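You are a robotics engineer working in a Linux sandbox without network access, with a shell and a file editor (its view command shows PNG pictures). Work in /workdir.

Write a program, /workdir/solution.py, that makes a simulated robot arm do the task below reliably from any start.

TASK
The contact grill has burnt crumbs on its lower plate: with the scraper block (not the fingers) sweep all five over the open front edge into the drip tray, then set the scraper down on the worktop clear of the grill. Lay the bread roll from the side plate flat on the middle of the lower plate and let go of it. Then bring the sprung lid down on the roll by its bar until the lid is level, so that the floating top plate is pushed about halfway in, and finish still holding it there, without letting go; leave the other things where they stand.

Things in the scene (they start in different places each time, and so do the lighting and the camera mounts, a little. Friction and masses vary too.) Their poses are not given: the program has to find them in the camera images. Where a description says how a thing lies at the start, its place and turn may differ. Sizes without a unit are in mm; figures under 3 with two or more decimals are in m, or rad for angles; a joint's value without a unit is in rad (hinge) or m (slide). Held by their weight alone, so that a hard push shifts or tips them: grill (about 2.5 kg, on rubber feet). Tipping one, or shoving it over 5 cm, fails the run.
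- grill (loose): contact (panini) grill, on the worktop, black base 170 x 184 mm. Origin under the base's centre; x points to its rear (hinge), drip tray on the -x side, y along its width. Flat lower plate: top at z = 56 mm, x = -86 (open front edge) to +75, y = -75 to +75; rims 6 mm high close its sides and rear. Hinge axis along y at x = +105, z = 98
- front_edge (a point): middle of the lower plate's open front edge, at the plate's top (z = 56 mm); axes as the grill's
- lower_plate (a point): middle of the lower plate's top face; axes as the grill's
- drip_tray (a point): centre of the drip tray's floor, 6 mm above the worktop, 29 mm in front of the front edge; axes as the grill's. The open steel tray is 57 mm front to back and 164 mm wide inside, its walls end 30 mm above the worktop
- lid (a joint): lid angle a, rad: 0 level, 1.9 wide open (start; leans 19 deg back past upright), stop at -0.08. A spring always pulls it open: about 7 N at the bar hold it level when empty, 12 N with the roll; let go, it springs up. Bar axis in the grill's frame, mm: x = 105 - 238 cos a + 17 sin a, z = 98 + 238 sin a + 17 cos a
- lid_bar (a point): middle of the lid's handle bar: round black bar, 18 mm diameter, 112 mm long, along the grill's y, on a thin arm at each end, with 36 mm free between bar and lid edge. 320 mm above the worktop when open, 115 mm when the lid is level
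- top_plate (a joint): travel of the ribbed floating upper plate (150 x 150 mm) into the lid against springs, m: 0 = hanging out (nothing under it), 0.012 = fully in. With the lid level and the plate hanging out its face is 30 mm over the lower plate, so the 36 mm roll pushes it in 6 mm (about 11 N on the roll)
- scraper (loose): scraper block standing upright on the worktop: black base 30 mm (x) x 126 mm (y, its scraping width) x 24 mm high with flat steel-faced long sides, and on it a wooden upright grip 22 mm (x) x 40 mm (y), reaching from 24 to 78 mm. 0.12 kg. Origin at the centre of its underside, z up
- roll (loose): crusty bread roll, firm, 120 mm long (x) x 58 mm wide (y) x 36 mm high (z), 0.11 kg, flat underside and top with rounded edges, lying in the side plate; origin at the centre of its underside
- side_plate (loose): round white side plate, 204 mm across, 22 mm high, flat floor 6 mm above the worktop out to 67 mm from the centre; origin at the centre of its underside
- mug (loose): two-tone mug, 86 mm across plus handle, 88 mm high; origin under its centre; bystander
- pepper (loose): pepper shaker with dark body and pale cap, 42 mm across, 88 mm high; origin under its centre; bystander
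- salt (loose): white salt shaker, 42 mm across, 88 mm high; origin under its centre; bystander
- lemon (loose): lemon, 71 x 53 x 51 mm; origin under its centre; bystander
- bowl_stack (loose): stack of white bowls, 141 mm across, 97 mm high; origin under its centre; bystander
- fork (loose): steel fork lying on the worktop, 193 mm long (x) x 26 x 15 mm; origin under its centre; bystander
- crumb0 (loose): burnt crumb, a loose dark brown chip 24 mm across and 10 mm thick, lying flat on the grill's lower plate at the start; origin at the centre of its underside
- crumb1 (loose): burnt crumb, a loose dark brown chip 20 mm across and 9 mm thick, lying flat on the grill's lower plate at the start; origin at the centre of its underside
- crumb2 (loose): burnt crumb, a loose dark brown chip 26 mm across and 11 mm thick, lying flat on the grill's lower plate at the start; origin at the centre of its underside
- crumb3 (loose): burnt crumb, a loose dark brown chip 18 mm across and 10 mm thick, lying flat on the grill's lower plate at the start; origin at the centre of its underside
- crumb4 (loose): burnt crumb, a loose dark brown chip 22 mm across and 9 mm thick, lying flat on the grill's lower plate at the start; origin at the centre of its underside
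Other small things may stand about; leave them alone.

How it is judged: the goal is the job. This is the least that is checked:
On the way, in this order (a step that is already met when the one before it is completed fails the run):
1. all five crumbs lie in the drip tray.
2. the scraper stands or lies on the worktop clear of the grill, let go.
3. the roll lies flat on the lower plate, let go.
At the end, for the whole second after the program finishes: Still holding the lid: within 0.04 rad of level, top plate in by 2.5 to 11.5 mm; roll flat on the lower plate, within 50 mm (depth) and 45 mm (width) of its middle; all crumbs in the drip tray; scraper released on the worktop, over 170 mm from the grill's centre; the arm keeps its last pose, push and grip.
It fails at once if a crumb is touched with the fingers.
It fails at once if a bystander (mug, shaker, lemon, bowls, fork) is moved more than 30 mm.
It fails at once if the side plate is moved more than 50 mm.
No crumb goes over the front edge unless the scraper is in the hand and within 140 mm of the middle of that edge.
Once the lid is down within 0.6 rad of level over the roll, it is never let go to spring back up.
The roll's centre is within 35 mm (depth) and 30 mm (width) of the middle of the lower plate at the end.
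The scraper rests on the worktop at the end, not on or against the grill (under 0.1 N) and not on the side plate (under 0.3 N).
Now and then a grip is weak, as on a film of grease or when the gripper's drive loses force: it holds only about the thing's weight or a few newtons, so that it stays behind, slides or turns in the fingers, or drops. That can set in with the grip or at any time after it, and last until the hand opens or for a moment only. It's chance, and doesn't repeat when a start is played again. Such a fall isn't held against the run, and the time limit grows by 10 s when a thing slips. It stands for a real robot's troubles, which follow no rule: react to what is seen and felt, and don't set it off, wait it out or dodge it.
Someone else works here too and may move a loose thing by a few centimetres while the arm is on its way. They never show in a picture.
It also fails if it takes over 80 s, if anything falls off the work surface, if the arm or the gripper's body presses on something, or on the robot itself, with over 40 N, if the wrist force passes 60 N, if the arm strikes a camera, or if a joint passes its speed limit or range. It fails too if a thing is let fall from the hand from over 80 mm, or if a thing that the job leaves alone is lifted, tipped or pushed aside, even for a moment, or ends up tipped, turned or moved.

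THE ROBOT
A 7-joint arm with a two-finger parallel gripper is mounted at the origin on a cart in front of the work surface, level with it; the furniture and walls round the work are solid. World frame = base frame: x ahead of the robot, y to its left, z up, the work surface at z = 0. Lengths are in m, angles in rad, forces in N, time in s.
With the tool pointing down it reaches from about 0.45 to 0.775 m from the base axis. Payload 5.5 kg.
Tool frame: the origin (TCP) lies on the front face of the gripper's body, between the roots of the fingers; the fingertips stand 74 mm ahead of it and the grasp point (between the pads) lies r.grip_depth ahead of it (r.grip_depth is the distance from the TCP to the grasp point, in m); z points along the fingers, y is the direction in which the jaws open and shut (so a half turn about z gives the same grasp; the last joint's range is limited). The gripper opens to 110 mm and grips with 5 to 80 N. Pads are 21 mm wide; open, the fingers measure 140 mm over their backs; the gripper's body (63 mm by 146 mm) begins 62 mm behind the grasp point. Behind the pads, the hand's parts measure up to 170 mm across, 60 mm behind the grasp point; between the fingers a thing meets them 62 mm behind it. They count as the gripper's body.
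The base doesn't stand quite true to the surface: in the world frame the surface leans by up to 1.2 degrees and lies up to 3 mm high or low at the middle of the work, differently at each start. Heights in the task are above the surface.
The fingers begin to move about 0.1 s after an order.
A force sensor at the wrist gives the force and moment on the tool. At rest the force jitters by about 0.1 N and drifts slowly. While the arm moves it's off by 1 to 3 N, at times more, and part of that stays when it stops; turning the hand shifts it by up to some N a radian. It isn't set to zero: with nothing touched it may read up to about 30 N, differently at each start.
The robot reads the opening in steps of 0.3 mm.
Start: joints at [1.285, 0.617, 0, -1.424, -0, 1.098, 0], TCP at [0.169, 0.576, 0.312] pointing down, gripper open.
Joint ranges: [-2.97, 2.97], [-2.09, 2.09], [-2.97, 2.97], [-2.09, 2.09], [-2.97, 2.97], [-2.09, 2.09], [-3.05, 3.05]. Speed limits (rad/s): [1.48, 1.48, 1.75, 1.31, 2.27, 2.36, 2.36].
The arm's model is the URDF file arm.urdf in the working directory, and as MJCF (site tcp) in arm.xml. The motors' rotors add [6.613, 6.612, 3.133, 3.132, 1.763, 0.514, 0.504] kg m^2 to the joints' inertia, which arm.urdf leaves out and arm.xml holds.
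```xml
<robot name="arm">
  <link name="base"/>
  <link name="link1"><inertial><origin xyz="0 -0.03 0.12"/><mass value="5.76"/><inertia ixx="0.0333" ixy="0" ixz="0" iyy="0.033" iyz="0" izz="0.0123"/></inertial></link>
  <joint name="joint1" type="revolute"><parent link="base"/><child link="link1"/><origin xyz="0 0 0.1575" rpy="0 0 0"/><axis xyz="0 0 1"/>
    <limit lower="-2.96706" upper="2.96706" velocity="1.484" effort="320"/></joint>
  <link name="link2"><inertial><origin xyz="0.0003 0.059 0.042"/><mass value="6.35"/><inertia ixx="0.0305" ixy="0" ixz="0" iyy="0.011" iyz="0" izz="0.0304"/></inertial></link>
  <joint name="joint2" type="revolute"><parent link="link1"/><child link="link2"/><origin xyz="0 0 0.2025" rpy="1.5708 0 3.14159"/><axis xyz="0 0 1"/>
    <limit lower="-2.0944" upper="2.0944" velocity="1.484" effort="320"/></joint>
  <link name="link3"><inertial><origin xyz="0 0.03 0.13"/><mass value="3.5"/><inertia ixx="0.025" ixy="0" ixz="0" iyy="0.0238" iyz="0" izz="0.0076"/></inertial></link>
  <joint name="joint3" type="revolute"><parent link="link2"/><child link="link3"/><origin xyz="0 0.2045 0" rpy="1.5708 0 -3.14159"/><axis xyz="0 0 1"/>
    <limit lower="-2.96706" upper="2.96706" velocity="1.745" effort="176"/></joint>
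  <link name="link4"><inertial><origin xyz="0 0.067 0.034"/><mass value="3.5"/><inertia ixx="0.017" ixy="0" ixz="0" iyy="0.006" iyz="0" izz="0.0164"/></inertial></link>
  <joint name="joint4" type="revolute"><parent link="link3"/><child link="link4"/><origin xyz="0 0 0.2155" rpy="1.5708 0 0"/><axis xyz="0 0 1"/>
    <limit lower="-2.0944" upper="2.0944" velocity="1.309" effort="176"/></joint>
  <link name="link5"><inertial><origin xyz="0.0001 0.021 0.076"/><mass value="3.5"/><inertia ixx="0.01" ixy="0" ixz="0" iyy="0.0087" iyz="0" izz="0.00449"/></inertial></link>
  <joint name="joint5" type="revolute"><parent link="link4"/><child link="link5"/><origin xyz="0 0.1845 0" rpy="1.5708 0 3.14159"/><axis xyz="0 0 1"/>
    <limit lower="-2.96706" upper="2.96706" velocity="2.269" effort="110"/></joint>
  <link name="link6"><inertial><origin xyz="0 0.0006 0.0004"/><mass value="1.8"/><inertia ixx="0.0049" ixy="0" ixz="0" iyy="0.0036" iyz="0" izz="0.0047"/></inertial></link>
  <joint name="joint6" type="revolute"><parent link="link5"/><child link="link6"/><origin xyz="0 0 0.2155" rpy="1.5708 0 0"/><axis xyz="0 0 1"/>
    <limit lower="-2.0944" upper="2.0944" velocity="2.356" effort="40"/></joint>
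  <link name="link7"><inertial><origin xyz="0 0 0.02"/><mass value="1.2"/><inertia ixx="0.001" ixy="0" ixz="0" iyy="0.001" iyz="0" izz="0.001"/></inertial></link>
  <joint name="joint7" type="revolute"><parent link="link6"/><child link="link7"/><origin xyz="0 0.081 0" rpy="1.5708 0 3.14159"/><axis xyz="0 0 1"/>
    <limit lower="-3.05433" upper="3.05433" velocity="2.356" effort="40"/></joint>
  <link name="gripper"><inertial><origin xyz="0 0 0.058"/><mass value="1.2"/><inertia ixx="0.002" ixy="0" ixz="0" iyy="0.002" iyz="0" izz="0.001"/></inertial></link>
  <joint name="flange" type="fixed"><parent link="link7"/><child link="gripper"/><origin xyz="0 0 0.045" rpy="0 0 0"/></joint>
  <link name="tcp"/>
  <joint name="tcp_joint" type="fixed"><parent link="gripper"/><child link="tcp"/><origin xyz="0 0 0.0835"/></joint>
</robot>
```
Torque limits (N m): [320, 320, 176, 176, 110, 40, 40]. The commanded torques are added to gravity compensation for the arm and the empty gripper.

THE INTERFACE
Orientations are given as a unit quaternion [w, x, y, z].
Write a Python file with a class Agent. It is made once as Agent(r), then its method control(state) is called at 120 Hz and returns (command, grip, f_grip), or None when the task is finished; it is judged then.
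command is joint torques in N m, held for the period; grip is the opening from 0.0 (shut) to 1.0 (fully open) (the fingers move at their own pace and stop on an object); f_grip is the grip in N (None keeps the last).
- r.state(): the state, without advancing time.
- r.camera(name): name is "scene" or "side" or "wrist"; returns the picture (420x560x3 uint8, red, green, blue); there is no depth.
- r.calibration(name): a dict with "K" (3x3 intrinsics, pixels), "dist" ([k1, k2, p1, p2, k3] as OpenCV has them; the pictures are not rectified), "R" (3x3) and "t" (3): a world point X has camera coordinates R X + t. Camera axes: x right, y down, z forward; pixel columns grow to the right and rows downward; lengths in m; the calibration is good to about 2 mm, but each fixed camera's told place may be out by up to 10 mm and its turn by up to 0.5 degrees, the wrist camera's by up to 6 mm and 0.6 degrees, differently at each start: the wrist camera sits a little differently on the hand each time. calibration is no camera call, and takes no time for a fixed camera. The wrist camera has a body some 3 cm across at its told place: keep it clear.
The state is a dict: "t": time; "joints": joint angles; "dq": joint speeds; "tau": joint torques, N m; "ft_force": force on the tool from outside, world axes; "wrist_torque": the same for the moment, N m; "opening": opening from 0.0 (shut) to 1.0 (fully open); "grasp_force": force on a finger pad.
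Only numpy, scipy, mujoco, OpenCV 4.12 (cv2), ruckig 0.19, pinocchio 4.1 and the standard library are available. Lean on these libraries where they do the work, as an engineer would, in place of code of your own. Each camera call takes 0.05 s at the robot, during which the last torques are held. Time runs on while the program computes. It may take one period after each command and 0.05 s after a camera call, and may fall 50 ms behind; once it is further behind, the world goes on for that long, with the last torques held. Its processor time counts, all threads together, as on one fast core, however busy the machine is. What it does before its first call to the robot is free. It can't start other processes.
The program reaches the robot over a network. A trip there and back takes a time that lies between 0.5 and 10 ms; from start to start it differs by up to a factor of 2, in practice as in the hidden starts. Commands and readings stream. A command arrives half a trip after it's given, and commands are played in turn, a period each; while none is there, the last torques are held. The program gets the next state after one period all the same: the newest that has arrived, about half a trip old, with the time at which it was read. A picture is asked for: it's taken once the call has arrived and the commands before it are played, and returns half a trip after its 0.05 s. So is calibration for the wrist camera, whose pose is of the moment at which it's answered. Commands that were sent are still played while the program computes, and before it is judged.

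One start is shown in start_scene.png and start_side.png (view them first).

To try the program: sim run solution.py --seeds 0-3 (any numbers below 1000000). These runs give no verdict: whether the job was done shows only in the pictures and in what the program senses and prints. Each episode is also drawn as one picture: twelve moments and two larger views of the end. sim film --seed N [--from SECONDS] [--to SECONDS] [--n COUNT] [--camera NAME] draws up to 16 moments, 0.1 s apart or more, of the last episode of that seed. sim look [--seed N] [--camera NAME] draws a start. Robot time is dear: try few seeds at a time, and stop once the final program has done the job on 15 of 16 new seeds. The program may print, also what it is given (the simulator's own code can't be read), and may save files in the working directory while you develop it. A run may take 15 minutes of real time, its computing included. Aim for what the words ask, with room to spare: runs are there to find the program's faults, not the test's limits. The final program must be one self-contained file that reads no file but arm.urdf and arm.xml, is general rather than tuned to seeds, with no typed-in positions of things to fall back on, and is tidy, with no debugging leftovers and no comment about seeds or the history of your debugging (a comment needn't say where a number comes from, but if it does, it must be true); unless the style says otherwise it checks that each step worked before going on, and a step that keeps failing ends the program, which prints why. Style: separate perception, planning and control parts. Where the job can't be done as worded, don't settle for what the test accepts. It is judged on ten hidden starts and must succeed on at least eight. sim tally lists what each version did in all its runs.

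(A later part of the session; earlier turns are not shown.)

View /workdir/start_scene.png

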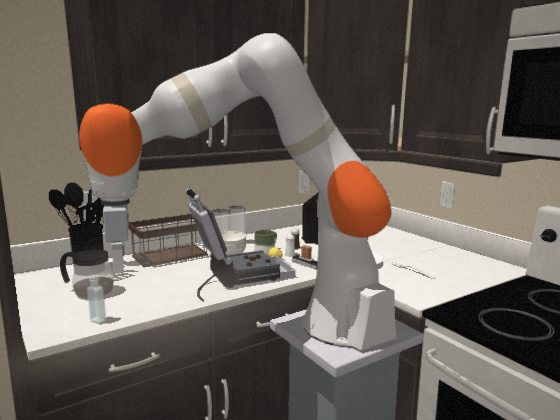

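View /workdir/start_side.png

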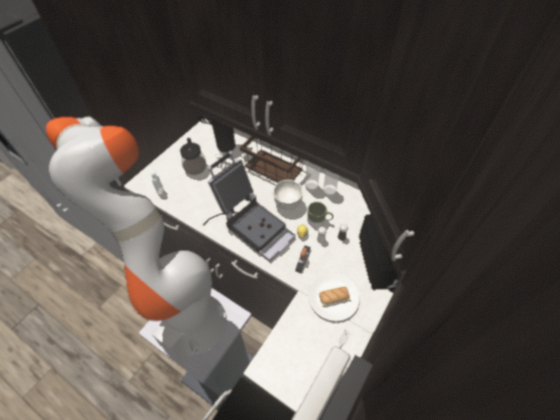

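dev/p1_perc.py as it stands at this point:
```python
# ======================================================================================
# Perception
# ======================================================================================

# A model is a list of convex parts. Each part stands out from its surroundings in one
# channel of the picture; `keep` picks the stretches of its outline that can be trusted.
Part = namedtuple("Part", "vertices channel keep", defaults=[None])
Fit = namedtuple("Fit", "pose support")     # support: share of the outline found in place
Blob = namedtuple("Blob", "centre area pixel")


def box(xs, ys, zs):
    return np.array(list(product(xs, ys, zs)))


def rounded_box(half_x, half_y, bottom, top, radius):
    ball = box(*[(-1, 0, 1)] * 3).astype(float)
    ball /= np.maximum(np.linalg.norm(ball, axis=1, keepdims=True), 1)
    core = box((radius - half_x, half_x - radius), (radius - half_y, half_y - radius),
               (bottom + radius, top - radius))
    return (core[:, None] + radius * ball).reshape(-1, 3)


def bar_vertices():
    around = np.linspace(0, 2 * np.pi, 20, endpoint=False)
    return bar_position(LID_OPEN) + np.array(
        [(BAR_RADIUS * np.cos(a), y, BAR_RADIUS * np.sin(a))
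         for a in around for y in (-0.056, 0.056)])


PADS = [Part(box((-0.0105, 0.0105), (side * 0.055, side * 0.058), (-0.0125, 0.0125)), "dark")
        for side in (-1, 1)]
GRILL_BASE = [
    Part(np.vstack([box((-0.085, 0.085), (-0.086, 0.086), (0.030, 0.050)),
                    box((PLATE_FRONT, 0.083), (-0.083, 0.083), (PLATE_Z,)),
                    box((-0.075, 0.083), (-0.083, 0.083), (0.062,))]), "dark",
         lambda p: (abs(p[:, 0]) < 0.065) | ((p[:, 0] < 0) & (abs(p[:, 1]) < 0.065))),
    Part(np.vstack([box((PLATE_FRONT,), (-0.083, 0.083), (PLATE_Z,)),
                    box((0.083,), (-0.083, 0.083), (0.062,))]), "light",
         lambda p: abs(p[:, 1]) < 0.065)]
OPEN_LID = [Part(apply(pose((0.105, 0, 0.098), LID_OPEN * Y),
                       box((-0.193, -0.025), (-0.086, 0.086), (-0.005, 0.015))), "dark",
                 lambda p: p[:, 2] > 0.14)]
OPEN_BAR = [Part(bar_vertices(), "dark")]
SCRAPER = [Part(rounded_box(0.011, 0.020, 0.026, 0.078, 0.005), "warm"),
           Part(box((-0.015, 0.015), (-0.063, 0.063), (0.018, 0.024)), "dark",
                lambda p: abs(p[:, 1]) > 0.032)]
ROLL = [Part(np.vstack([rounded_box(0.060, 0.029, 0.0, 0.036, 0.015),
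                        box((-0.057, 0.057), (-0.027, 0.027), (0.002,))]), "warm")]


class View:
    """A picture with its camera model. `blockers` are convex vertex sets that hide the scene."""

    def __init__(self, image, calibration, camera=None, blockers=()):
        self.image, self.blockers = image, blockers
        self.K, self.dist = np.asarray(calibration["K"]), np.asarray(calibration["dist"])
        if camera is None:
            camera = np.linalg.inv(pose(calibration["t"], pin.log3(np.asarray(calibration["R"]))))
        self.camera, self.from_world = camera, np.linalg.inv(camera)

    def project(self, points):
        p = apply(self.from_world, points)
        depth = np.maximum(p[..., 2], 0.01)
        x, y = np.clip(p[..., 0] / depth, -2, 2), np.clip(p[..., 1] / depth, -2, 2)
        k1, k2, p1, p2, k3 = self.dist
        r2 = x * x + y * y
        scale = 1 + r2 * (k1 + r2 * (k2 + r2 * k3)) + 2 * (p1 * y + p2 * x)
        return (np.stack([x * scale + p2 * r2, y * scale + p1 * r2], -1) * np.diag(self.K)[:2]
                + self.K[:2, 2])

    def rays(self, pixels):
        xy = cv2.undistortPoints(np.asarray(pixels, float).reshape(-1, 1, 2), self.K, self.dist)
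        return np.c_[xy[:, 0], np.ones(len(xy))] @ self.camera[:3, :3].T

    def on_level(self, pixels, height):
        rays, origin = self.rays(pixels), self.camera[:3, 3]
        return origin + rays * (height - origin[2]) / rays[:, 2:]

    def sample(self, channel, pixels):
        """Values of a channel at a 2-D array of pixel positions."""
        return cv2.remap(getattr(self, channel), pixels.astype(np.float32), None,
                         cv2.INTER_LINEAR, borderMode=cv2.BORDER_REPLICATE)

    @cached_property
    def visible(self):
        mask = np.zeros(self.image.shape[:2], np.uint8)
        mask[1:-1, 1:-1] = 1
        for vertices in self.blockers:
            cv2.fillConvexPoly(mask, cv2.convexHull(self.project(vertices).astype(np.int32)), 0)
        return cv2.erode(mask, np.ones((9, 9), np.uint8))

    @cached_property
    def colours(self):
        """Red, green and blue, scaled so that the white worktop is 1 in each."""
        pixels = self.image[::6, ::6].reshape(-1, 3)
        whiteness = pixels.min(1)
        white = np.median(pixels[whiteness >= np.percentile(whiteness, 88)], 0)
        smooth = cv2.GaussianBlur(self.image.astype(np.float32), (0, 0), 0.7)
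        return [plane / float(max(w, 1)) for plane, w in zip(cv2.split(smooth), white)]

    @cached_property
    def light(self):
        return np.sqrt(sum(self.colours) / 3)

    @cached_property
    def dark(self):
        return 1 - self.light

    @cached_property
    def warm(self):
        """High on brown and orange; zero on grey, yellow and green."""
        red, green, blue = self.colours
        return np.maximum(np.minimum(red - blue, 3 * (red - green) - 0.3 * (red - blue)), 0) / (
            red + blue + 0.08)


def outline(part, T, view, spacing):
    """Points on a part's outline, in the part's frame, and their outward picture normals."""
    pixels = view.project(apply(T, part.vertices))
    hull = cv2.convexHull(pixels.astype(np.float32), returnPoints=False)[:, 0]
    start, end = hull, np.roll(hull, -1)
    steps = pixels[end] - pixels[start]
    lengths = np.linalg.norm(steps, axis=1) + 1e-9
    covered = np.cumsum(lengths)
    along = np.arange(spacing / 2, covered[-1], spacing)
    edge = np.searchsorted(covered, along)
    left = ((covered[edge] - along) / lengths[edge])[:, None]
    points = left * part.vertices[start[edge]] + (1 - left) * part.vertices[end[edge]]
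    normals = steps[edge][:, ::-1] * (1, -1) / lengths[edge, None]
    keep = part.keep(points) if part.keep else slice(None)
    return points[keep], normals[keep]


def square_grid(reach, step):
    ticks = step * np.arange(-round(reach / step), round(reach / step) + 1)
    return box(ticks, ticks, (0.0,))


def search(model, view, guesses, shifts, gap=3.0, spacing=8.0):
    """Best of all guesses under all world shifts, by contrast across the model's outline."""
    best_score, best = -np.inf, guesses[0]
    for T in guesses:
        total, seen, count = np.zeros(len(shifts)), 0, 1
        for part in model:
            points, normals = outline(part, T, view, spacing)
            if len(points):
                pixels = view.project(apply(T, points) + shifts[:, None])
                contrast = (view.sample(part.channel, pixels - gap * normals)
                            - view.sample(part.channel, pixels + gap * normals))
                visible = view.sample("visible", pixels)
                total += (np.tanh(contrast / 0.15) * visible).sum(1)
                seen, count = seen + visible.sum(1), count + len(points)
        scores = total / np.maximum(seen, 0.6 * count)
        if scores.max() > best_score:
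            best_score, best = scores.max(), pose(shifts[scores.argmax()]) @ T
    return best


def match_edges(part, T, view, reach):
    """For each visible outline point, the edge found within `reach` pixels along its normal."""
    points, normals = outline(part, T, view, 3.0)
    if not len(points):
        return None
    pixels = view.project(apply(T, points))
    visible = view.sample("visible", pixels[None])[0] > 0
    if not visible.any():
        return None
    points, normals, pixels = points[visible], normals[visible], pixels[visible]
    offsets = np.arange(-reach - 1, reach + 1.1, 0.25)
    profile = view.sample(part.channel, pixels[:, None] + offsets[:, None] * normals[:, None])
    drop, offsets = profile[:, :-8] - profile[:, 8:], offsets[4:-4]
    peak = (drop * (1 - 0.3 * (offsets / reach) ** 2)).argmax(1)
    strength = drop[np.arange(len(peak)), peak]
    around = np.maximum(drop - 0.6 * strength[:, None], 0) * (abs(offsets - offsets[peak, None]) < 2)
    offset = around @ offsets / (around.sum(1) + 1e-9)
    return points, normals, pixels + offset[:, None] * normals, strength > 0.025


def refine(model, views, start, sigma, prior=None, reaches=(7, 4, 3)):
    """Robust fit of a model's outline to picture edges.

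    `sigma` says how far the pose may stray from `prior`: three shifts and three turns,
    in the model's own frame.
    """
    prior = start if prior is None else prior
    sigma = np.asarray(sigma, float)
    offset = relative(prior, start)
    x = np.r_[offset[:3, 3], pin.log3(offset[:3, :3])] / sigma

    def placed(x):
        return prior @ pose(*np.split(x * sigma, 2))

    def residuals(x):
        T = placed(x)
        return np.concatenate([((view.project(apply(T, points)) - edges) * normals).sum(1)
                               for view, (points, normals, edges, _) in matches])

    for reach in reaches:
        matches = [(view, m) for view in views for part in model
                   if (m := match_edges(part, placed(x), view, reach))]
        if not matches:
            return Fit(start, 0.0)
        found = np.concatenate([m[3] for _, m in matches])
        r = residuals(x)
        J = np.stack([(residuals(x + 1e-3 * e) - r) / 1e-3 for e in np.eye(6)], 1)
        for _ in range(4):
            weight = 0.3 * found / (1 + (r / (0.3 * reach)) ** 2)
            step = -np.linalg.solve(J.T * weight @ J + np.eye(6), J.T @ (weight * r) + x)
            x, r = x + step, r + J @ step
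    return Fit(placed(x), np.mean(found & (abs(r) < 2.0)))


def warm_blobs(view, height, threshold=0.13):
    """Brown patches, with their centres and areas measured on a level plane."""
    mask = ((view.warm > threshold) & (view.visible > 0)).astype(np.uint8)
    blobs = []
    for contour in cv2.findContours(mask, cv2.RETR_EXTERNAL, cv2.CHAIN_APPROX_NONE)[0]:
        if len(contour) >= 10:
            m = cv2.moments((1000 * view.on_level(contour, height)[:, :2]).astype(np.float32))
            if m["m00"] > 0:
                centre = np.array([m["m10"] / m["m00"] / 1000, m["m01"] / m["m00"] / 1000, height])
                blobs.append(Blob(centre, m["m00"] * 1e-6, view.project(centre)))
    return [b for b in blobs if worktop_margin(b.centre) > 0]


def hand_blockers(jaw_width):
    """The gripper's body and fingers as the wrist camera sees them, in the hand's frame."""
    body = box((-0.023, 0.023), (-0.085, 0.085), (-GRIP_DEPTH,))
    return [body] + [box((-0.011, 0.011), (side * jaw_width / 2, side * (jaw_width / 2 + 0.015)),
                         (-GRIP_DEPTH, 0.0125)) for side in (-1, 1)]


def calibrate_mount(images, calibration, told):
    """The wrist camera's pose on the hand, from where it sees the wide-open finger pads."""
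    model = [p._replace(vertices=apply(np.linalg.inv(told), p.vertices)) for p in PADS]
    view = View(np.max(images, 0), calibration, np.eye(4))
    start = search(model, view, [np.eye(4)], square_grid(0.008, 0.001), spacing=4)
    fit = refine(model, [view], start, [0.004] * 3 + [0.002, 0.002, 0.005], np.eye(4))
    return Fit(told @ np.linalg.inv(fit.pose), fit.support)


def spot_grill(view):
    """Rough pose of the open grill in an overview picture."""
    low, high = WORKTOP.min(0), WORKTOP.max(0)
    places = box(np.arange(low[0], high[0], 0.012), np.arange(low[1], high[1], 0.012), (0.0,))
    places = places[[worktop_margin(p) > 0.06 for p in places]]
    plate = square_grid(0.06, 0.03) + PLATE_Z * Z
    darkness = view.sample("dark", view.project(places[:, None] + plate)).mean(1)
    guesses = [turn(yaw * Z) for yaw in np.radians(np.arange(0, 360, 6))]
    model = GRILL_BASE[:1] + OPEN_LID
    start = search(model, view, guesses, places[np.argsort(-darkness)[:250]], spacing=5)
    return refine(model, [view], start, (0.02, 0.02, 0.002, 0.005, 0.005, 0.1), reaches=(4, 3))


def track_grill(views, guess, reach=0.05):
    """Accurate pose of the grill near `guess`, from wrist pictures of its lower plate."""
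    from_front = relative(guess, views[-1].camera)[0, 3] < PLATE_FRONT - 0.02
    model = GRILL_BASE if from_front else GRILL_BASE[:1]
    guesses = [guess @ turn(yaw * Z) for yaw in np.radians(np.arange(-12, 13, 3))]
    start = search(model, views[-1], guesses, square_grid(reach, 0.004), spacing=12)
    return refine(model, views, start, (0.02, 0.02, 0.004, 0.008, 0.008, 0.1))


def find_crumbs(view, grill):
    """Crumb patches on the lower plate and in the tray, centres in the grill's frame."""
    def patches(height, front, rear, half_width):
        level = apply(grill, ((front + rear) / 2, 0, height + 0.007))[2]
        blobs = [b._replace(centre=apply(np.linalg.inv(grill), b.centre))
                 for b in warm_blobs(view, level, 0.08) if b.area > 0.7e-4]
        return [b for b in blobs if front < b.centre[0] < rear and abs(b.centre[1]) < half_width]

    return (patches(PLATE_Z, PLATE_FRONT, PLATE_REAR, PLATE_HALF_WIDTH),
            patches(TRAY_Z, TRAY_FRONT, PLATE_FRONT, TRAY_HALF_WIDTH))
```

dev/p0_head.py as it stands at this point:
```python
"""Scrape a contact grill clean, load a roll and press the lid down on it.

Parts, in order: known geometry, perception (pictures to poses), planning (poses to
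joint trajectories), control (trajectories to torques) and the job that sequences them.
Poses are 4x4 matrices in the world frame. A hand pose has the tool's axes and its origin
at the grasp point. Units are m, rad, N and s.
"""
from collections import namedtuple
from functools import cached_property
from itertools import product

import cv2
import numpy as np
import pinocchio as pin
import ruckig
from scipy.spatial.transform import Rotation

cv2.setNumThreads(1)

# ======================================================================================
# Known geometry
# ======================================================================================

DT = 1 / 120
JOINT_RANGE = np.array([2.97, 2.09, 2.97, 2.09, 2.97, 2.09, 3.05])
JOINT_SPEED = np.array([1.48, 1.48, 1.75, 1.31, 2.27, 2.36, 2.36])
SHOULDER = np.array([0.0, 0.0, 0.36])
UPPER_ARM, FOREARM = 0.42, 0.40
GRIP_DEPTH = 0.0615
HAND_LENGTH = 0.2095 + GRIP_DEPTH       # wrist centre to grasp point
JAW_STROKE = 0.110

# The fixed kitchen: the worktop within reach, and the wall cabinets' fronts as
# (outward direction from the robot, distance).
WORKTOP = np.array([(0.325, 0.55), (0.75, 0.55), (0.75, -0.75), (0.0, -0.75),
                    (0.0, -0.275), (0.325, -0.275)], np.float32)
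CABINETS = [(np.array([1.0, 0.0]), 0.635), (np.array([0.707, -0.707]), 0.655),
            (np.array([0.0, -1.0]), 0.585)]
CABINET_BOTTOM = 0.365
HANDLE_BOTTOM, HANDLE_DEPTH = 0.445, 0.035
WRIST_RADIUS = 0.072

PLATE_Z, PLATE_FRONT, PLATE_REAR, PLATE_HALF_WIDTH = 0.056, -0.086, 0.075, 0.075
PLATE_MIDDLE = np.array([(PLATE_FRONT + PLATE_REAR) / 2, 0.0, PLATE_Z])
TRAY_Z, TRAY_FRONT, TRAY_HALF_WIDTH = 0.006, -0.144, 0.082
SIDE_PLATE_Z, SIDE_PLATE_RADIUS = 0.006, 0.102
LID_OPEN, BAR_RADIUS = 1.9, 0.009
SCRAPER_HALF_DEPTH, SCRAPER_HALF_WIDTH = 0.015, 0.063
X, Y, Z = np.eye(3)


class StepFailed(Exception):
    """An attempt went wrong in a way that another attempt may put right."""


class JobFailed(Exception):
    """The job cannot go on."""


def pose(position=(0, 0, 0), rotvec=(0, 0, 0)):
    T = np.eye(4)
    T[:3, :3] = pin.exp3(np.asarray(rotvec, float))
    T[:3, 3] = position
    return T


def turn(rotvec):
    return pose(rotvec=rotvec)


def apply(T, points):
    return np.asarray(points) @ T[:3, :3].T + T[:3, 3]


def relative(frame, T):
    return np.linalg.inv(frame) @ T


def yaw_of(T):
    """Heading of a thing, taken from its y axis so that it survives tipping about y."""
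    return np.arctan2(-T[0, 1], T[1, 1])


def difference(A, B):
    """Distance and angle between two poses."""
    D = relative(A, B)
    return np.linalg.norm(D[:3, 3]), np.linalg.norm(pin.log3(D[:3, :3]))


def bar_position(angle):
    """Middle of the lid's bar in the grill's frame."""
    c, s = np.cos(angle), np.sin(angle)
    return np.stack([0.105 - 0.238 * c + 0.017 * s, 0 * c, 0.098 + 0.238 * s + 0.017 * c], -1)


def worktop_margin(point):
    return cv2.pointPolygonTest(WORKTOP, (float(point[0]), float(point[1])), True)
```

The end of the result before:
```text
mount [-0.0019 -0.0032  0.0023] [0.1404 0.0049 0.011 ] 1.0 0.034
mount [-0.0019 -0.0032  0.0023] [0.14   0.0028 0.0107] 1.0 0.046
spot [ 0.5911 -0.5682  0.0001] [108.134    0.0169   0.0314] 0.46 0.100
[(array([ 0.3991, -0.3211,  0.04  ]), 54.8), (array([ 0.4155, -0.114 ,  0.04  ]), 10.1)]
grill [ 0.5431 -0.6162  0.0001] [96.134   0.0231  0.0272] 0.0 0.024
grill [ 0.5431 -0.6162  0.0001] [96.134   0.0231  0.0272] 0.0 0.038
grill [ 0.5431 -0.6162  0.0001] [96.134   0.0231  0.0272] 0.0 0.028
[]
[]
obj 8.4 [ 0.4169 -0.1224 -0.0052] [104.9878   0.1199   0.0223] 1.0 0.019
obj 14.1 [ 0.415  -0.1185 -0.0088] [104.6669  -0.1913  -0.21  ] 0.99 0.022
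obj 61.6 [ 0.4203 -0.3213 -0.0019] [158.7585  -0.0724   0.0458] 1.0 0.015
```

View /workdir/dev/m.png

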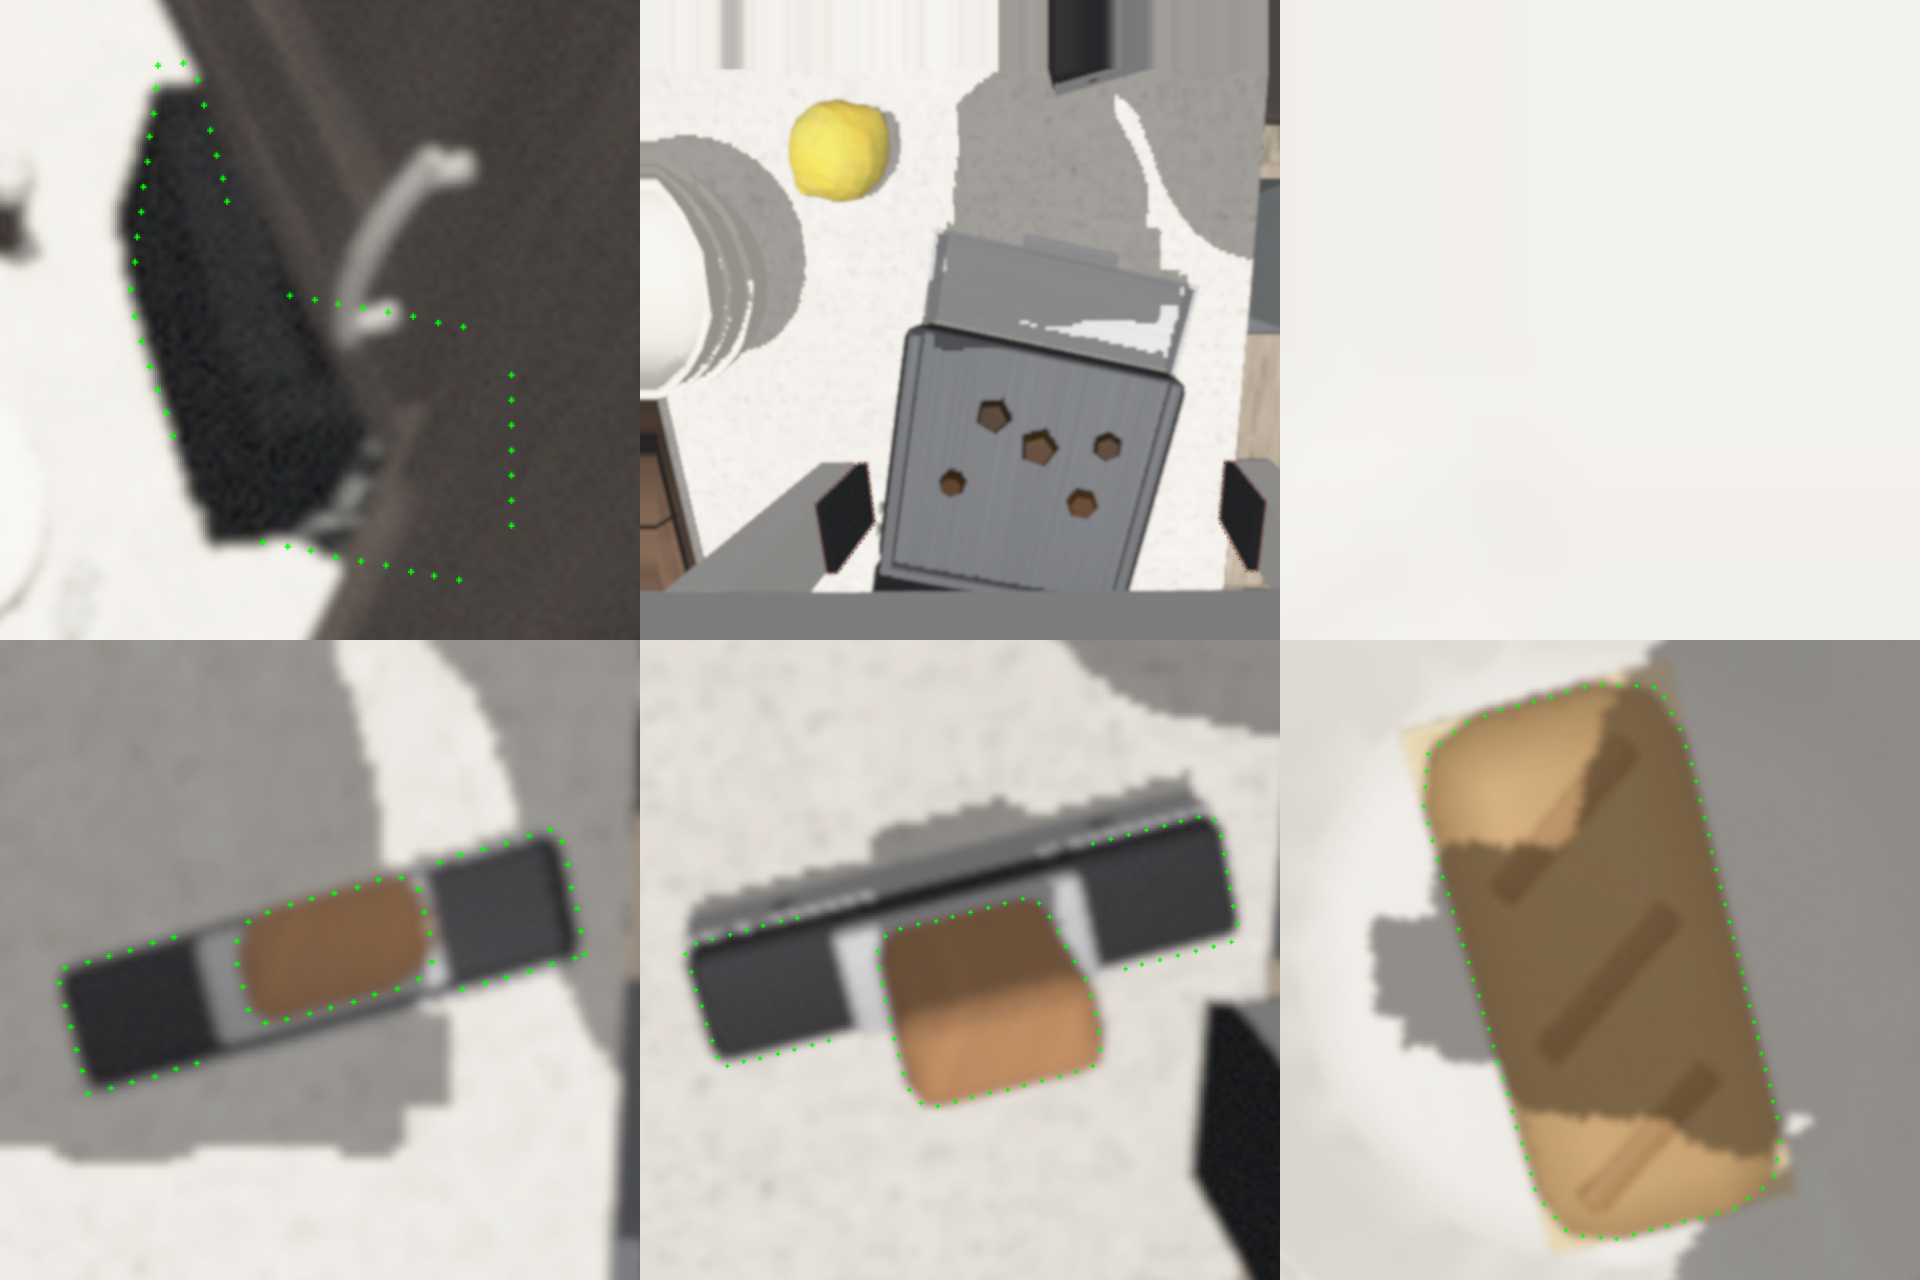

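```bash
cd /workdir; python - <<'E'
s=open('dev/p1_perc.py').read()
s=s.replace('''    plate = square_grid(0.06, 0.03) + PLATE_Z * Z
    darkness = view.sample("dark", view.project(places[:, None] + plate)).mean(1)
''','''    inner, outer = (view.sample("dark", view.project(places[:, None] + patch + PLATE_Z * Z)).mean(1)
                    for patch in (square_grid(0.06, 0.03), square_grid(0.15, 0.05)))
''').replace("np.argsort(-darkness)[:250]","np.argsort(outer - inner)[:250]")
s=s.replace("box((-0.015, 0.015), (-0.063, 0.063), (0.018, 0.024))","rounded_box(0.014, 0.063, 0.014, 0.024, 0.003)")
open('dev/p1_perc.py','w').write(s)
s=open('dev/p0_head.py').read()
s=s.replace("(0.75, 0.55), (0.75, -0.75), (0.0, -0.75),","(0.75, 0.55), (0.75, -0.33), (0.33, -0.75), (0.0, -0.75),")
open('dev/p0_head.py','w').write(s)
E
cat dev/p0_head.py dev/p1_perc.py > dev/S.py; cat >> dev/f.py <<'E'
for i in(3,4):
  print('cam',relative(g.pose,V[i].camera)[:3,3])
  for part in GRILL_BASE:
    p,n,e,ok=match_edges(part,g.pose,V[i],4);r=((e-V[i].project(apply(g.pose,p)))*n).sum(1)
    print(i,[np.round(np.median(r[m]),2) if m.any() else None for m in(p[:,1]>.07,p[:,1]<-.07,p[:,0]<-.07,p[:,0]>.07)])
import glob
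ims=[]
for f in sorted(glob.glob('dev/looks/side*')):
    v=View(cv2.imread(f)[...,::-1].copy(),P[0]['cal']);g0=spot_grill(v);print(f[-6:-4],g0.pose[:2,3],round(np.degrees(yaw_of(g0.pose))),round(g0.support,2),[(b.centre[:2].round(2).tolist(),round(b.area*1e4,1)) for b in warm_blobs(v,.04)])
E
python dev/f.py dev/v0.pkl
```

View /workdir/dev/m.png

```text
mount [-0.0019 -0.0032  0.0023] [0.1404 0.0049 0.011 ] 1.0 0.063
mount [-0.0019 -0.0032  0.0023] [0.14   0.0028 0.0107] 1.0 0.090
spot [0.4759 0.1477 0.0001] [77.4061 -0.0016  0.0089] 0.95 0.175
[(array([ 0.3991, -0.3211,  0.04  ]), 54.8), (array([ 0.4155, -0.114 ,  0.04  ]), 10.1)]
grill [0.4947 0.1443 0.0146] [77.6574  0.1947  0.028 ] 1.0 0.041
grill [0.4941 0.1482 0.0095] [77.5612  0.0756  0.0221] 1.0 0.052
grill [0.4941 0.1482 0.0096] [77.6051 -0.1214  0.0424] 0.91 0.051
[(array([0.0015, 0.0381, 0.063 ]), 2.1), (array([ 0.0053, -0.0443,  0.063 ]), 1.5), (array([-0.0401,  0.045 ,  0.063 ]), 1.4), (array([-0.0306,  0.0043,  0.063 ]), 2.6), (array([-0.0451, -0.0265,  0.0631]), 1.9)]
[(array([0.0014, 0.0388, 0.063 ]), 2.5), (array([ 0.0048, -0.0428,  0.063 ]), 1.8), (array([-0.0395,  0.0455,  0.063 ]), 1.7), (array([-0.0301,  0.0051,  0.063 ]), 3.0), (array([-0.0446, -0.0252,  0.0631]), 2.3)]
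obj 8.4 [ 0.417  -0.1224 -0.0033] [104.9364   0.1313   0.0377] 1.0 0.026
obj 14.1 [ 0.4153 -0.1197 -0.0055] [104.9673  -0.4159  -0.0441] 0.98 0.030
obj 61.6 [ 0.4203 -0.3213 -0.0019] [158.7585  -0.0724   0.0458] 1.0 0.022
[0.4566 0.1639 0.0621] [0.0092 0.0419 0.0629]
[0.4407 0.1241 0.0614] [-0.0318  0.0486  0.063 ]
[0.4837 0.1243 0.0622] [-0.0228  0.0074  0.063 ]
cam [-0.2417 -0.0092  0.4715]
3 [np.float64(0.55), np.float64(2.1), np.float64(1.36), None]
3 [None, None, np.float64(0.5), np.float64(0.08)]
cam [-0.1422  0.0024  0.3313]
4 [np.float64(0.11), np.float64(0.05), np.float64(-0.01), None]
4 [None, None, np.float64(-0.51), None]
10 [0.5019 0.0643] 76 1.0 [([0.41, -0.38], 52.3), ([0.48, -0.14], 6.7)]
11 [0.4733 0.0698] 71 0.98 [([0.33, -0.41], 49.2), ([0.52, -0.26], 7.3)]
12 [0.4381 0.0886] 78 1.0 [([0.28, -0.41], 50.3), ([0.51, -0.24], 8.6)]
13 [0.4671 0.146 ] 81 0.95 [([0.35, -0.31], 50.9), ([0.39, -0.09], 8.5)]
14 [0.4981 0.1977] 76 0.88 [([0.31, -0.35], 54.6), ([0.5, -0.23], 9.3)]
15 [0.4563 0.2134] 76 1.0 [([0.34, -0.42], 55.0), ([0.4, -0.2], 10.1)]
16 [0.5189 0.1998] 79 1.0 [([0.43, -0.37], 54.0), ([0.49, -0.08], 11.1), ([0.58, -0.05], 4.6)]
17 [0.476  0.1495] 77 1.0 [([0.42, -0.38], 52.3), ([0.56, -0.16], 10.5), ([0.56, -0.06], 6.3)]
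18 [0.499  0.1245] 78 0.95 [([0.31, -0.42], 53.2), ([0.47, -0.3], 10.2)]
19 [0.489  0.0233] 76 1.0 [([0.31, -0.44], 52.6), ([0.43, -0.3], 10.3)]
20 [0.4254 0.1238] 86 0.93 [([0.37, -0.38], 51.5), ([0.4, -0.19], 10.9)]
21 [0.4669 0.0205] 77 1.0 [([0.36, -0.42], 51.8), ([0.48, -0.22], 9.3)]
22 [0.4694 0.0647] 84 1.0 [([0.42, -0.38], 52.0), ([0.43, -0.12], 7.9), ([0.57, -0.11], 1.7)]
23 [0.4861 0.1537] 75 0.97 [([0.42, -0.29], 55.4), ([0.52, -0.07], 8.6)]
24 [0.447  0.1498] 87 1.0 [([0.31, -0.38], 54.7), ([0.52, -0.08], 9.0)]
25 [0.4677 0.1642] 90 1.0 [([0.36, -0.41], 53.2), ([0.52, -0.25], 8.4)]
26 [0.4741 0.048 ] 91 1.0 [([0.29, -0.39], 49.3), ([0.43, -0.27], 10.0)]
27 [0.4699 0.1177] 80 1.0 [([0.34, -0.39], 52.6), ([0.51, -0.1], 9.8)]
28 [0.4649 0.1866] 81 1.0 [([0.45, -0.28], 51.4), ([0.43, -0.09], 9.0)]
29 [0.4574 0.1285] 79 1.0 [([0.33, -0.39], 51.5), ([0.54, -0.15], 7.7)]
30 [0.4472 0.1891] 89 0.98 [([0.31, -0.4], 54.0), ([0.45, -0.13], 10.7)]
31 [0.4477 0.092 ] 94 0.92 [([0.37, -0.38], 52.5), ([0.43, -0.12], 9.0), ([0.59, -0.11], 3.6)]
32 [0.4909 0.1331] 86 0.97 [([0.44, -0.24], 52.6), ([0.42, -0.07], 7.8)]
33 [0.532  0.1677] 79 0.93 [([0.41, -0.29], 50.6), ([0.45, -0.13], 8.1)]
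34 [0.4378 0.0461] 88 1.0 [([0.34, -0.37], 51.5), ([0.41, -0.21], 7.9), ([0.56, -0.09], 5.9)]
35 [0.4511 0.0182] 96 0.93 [([0.31, -0.41], 50.6), ([0.49, -0.24], 11.4), ([0.57, 0.0], 0.8)]
36 [0.5153 0.1341] 82 0.9 [([0.29, -0.44], 52.2), ([0.45, -0.19], 7.5), ([0.5, -0.08], 4.3)]
37 [0.4329 0.043 ] 89 1.0 [([0.28, -0.39], 51.5), ([0.38, -0.22], 6.5), ([0.51, -0.14], 1.5)]
38 [0.4785 0.1373] 89 1.0 [([0.4, -0.33], 56.5), ([0.48, -0.13], 11.8), ([0.58, -0.01], 3.4)]
39 [0.4577 0.1273] 83 1.0 [([0.31, -0.38], 48.2), ([0.56, -0.17], 7.3), ([0.53, -0.07], 1.2)]
```

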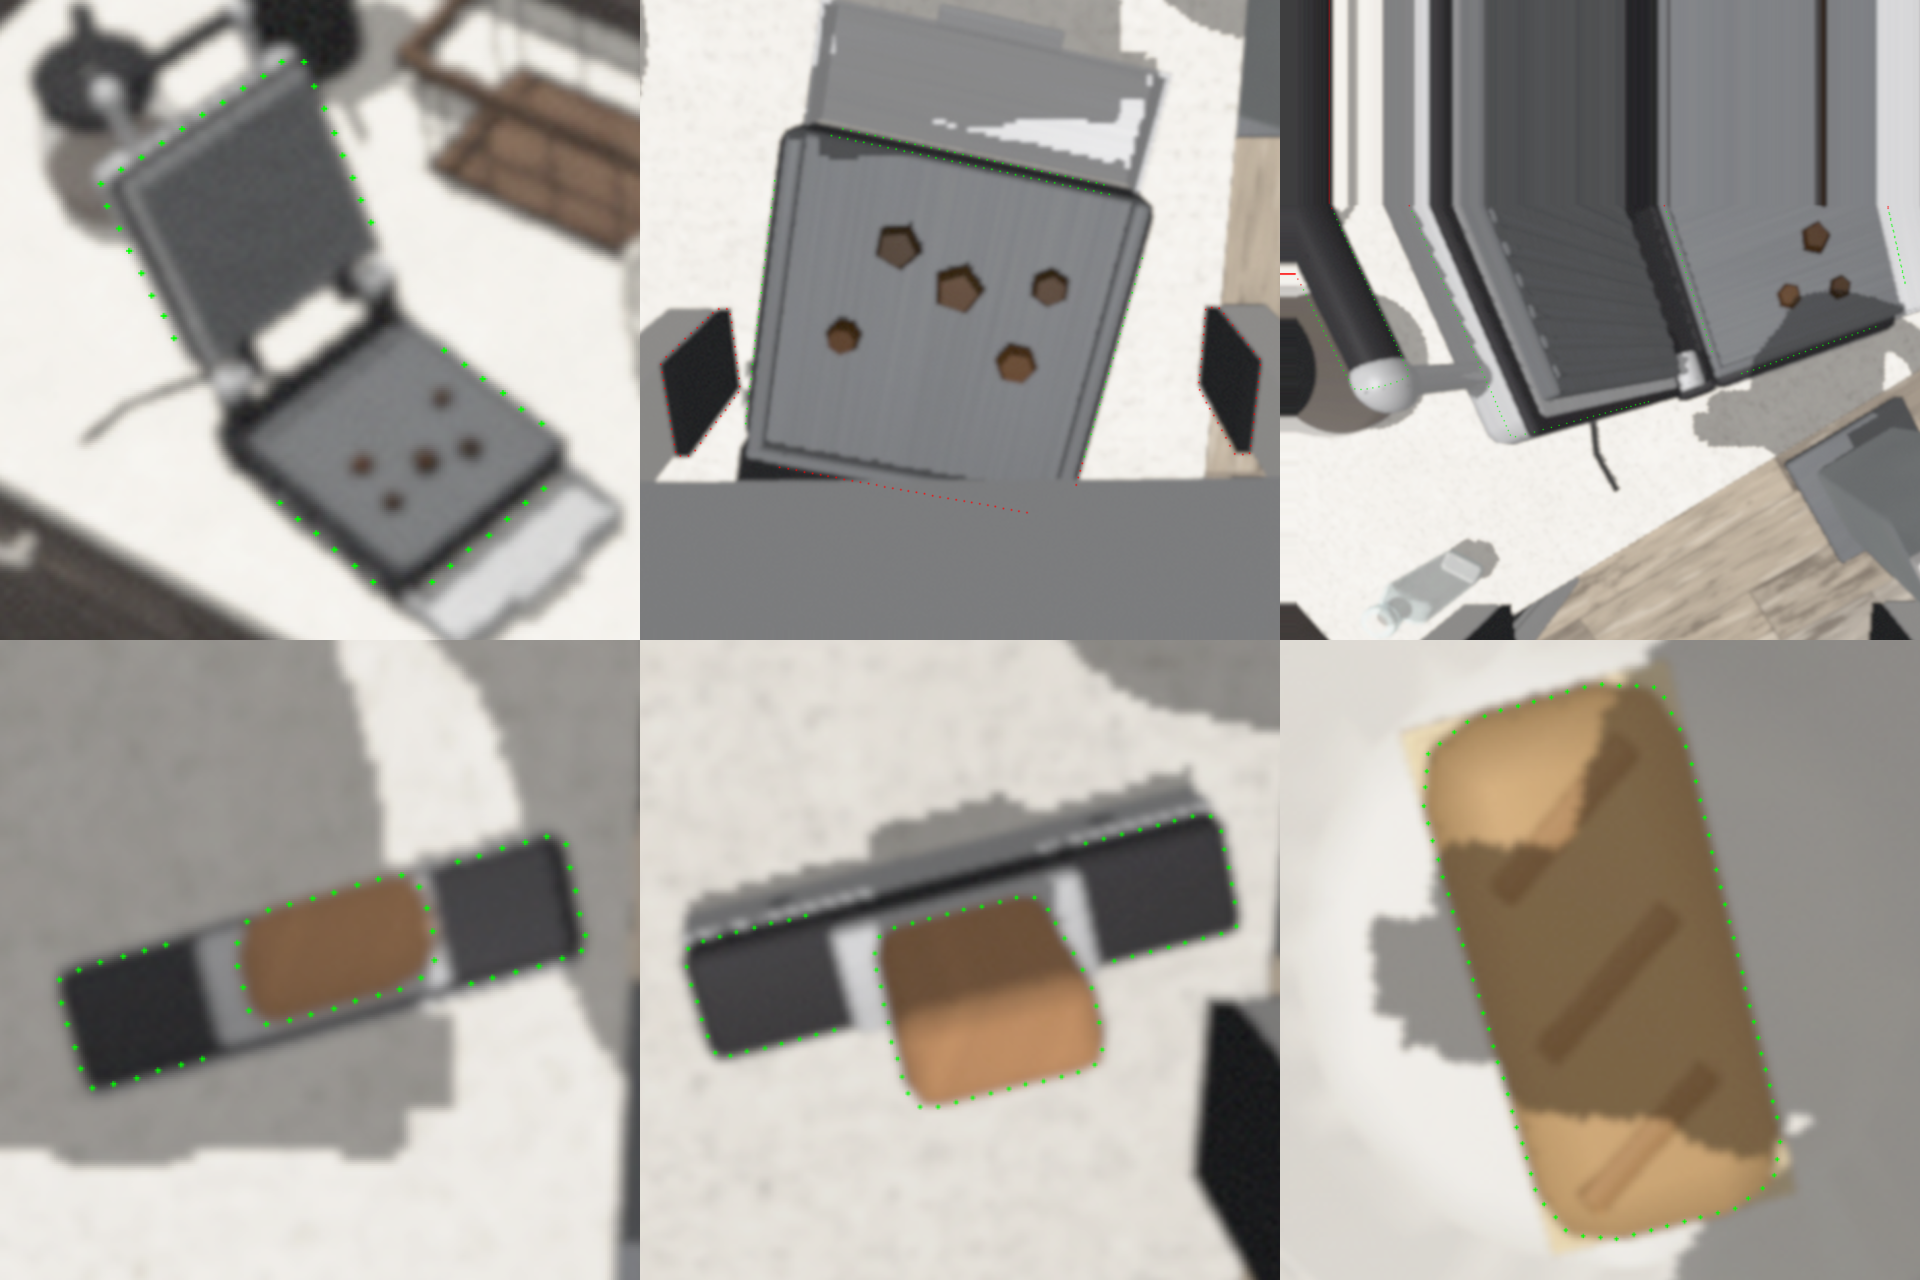

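```bash
cd /workdir; sed -n '1,/^side=/p' dev/f.py > dev/g.py; cat >> dev/g.py <<'E'
for hw,zt in((.092,.05),(.092,.044),(.092,.04),(.091,.046)):
  S.GRILL_BASE[0]=S.GRILL_BASE[0]._replace(vertices=np.vstack([box((-0.085, 0.085), (-hw, hw), (0.030, zt)),box((PLATE_FRONT, 0.083), (-0.083, 0.083), (PLATE_Z,)),box((-0.075, 0.083), (-0.083, 0.083), (0.062,))]))
  for vs in([3],[4],[3,4],[2,3,4]):
    g=track_grill([V[i] for i in vs],g0.pose);pr(f'{hw} {zt} {vs}',g)
  for i in(3,4):
   for part in GRILL_BASE:
    p,n,e,ok=match_edges(part,g.pose,V[i],5);r=((e-V[i].project(apply(g.pose,p)))*n).sum(1)
    print(i,[float(np.round(np.median(r[m]),2)) if m.any() else None for m in(p[:,1]>.07,p[:,1]<-.07,p[:,0]<-.07,p[:,0]>.07)])
ims=[]
for i,z in((3,.062),(4,.062),(4,.056)):
    t=np.arange(-.11,.11,1/3000);Xg,Yg=np.meshgrid(t,t);u=V[i].project(apply(g.pose,np.stack([Xg,Yg,0*Xg+z],-1))).astype('f4')
    o=(255*(cv2.remap(V[i].image,u,None,cv2.INTER_CUBIC)[...,::-1]/255)**.6).astype('u1').copy()
    for x in(-.086,0,.075,.083):
        for y in(-.083,-.075,0,.075,.083):cv2.circle(o,(int((x+.11)*3000),int((y+.11)*3000)),2,(0,0,255),-1)
    ims.append(o)
sheet(ims)
E
python dev/g.py dev/v0.pkl
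```

View /workdir/dev/m.png

```text
mount [-0.0019 -0.0032  0.0023] [0.1404 0.0049 0.011 ] 1.0 0.033
mount [-0.0019 -0.0032  0.0023] [0.14   0.0028 0.0107] 1.0 0.050
spot [0.4759 0.1477 0.0001] [77.4061 -0.0016  0.0089] 0.95 0.162
0.092 0.05 [3] [ 0.4959  0.1523 -0.0065] [77.7859  0.0524 -0.0671] 0.91 0.196
0.092 0.05 [4] [ 0.495   0.1513 -0.0073] [77.538   0.2456  0.115 ] 0.94 0.247
0.092 0.05 [3, 4] [ 0.495   0.1511 -0.0076] [77.52    0.5643  0.1948] 0.98 0.298
0.092 0.05 [2, 3, 4] [ 0.4949  0.1509 -0.0073] [77.6326  0.7632  0.3368] 0.94 0.366
3 [-0.57, -0.12, -0.05, None]
3 [None, None, -0.88, 4.77]
4 [0.12, -0.2, 0.23, None]
4 [None, None, -0.09, -2.32]
0.092 0.044 [3] [ 0.4955  0.1508 -0.0022] [77.7582  0.0574 -0.0583] 0.92 0.404
0.092 0.044 [4] [ 0.4948  0.1503 -0.0012] [77.5831  0.0567 -0.0017] 0.98 0.452
0.092 0.044 [3, 4] [ 0.4949  0.1503 -0.0013] [77.5957  0.128  -0.0157] 0.95 0.505
0.092 0.044 [2, 3, 4] [ 0.4952  0.1509 -0.0023] [77.5509 -0.0104 -0.0937] 0.92 0.575
3 [-0.41, 0.04, 0.55, None]
3 [None, None, -0.44, 3.63]
4 [0.47, 0.06, 0.59, None]
4 [None, None, -0.01, 4.37]
0.092 0.04 [3] [0.4952 0.1496 0.0009] [77.7627  0.0643 -0.0496] 0.93 0.620
0.092 0.04 [4] [0.4946 0.1495 0.0026] [77.5924  0.0751  0.0225] 0.99 0.675
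0.092 0.04 [3, 4] [0.4947 0.1495 0.0023] [77.6133  0.0675 -0.0024] 0.97 0.731
0.092 0.04 [2, 3, 4] [0.495  0.15   0.0014] [77.5247 -0.0097 -0.0892] 0.88 0.792
3 [-0.36, 0.05, 0.8, None]
3 [None, None, -0.13, 2.59]
4 [0.53, 0.12, 0.4, None]
4 [None, None, -0.15, 3.09]
0.091 0.046 [3] [ 0.4954  0.1499 -0.0001] [77.7288  0.0744 -0.0444] 0.94 0.831
0.091 0.046 [4] [ 0.4947  0.1501 -0.0001] [77.5854  0.0606  0.0041] 0.98 0.870
0.091 0.046 [3, 4] [ 0.4948  0.15   -0.0001] [77.6089  0.1191  0.031 ] 0.96 0.919
0.091 0.046 [2, 3, 4] [ 0.495   0.1507 -0.0011] [77.5034 -0.0646 -0.1964] 0.92 0.973
3 [-0.35, 0.4, 0.66, None]
3 [None, None, -0.32, 3.21]
4 [0.35, 0.2, 0.57, None]
4 [None, None, -0.02, 3.97]
```

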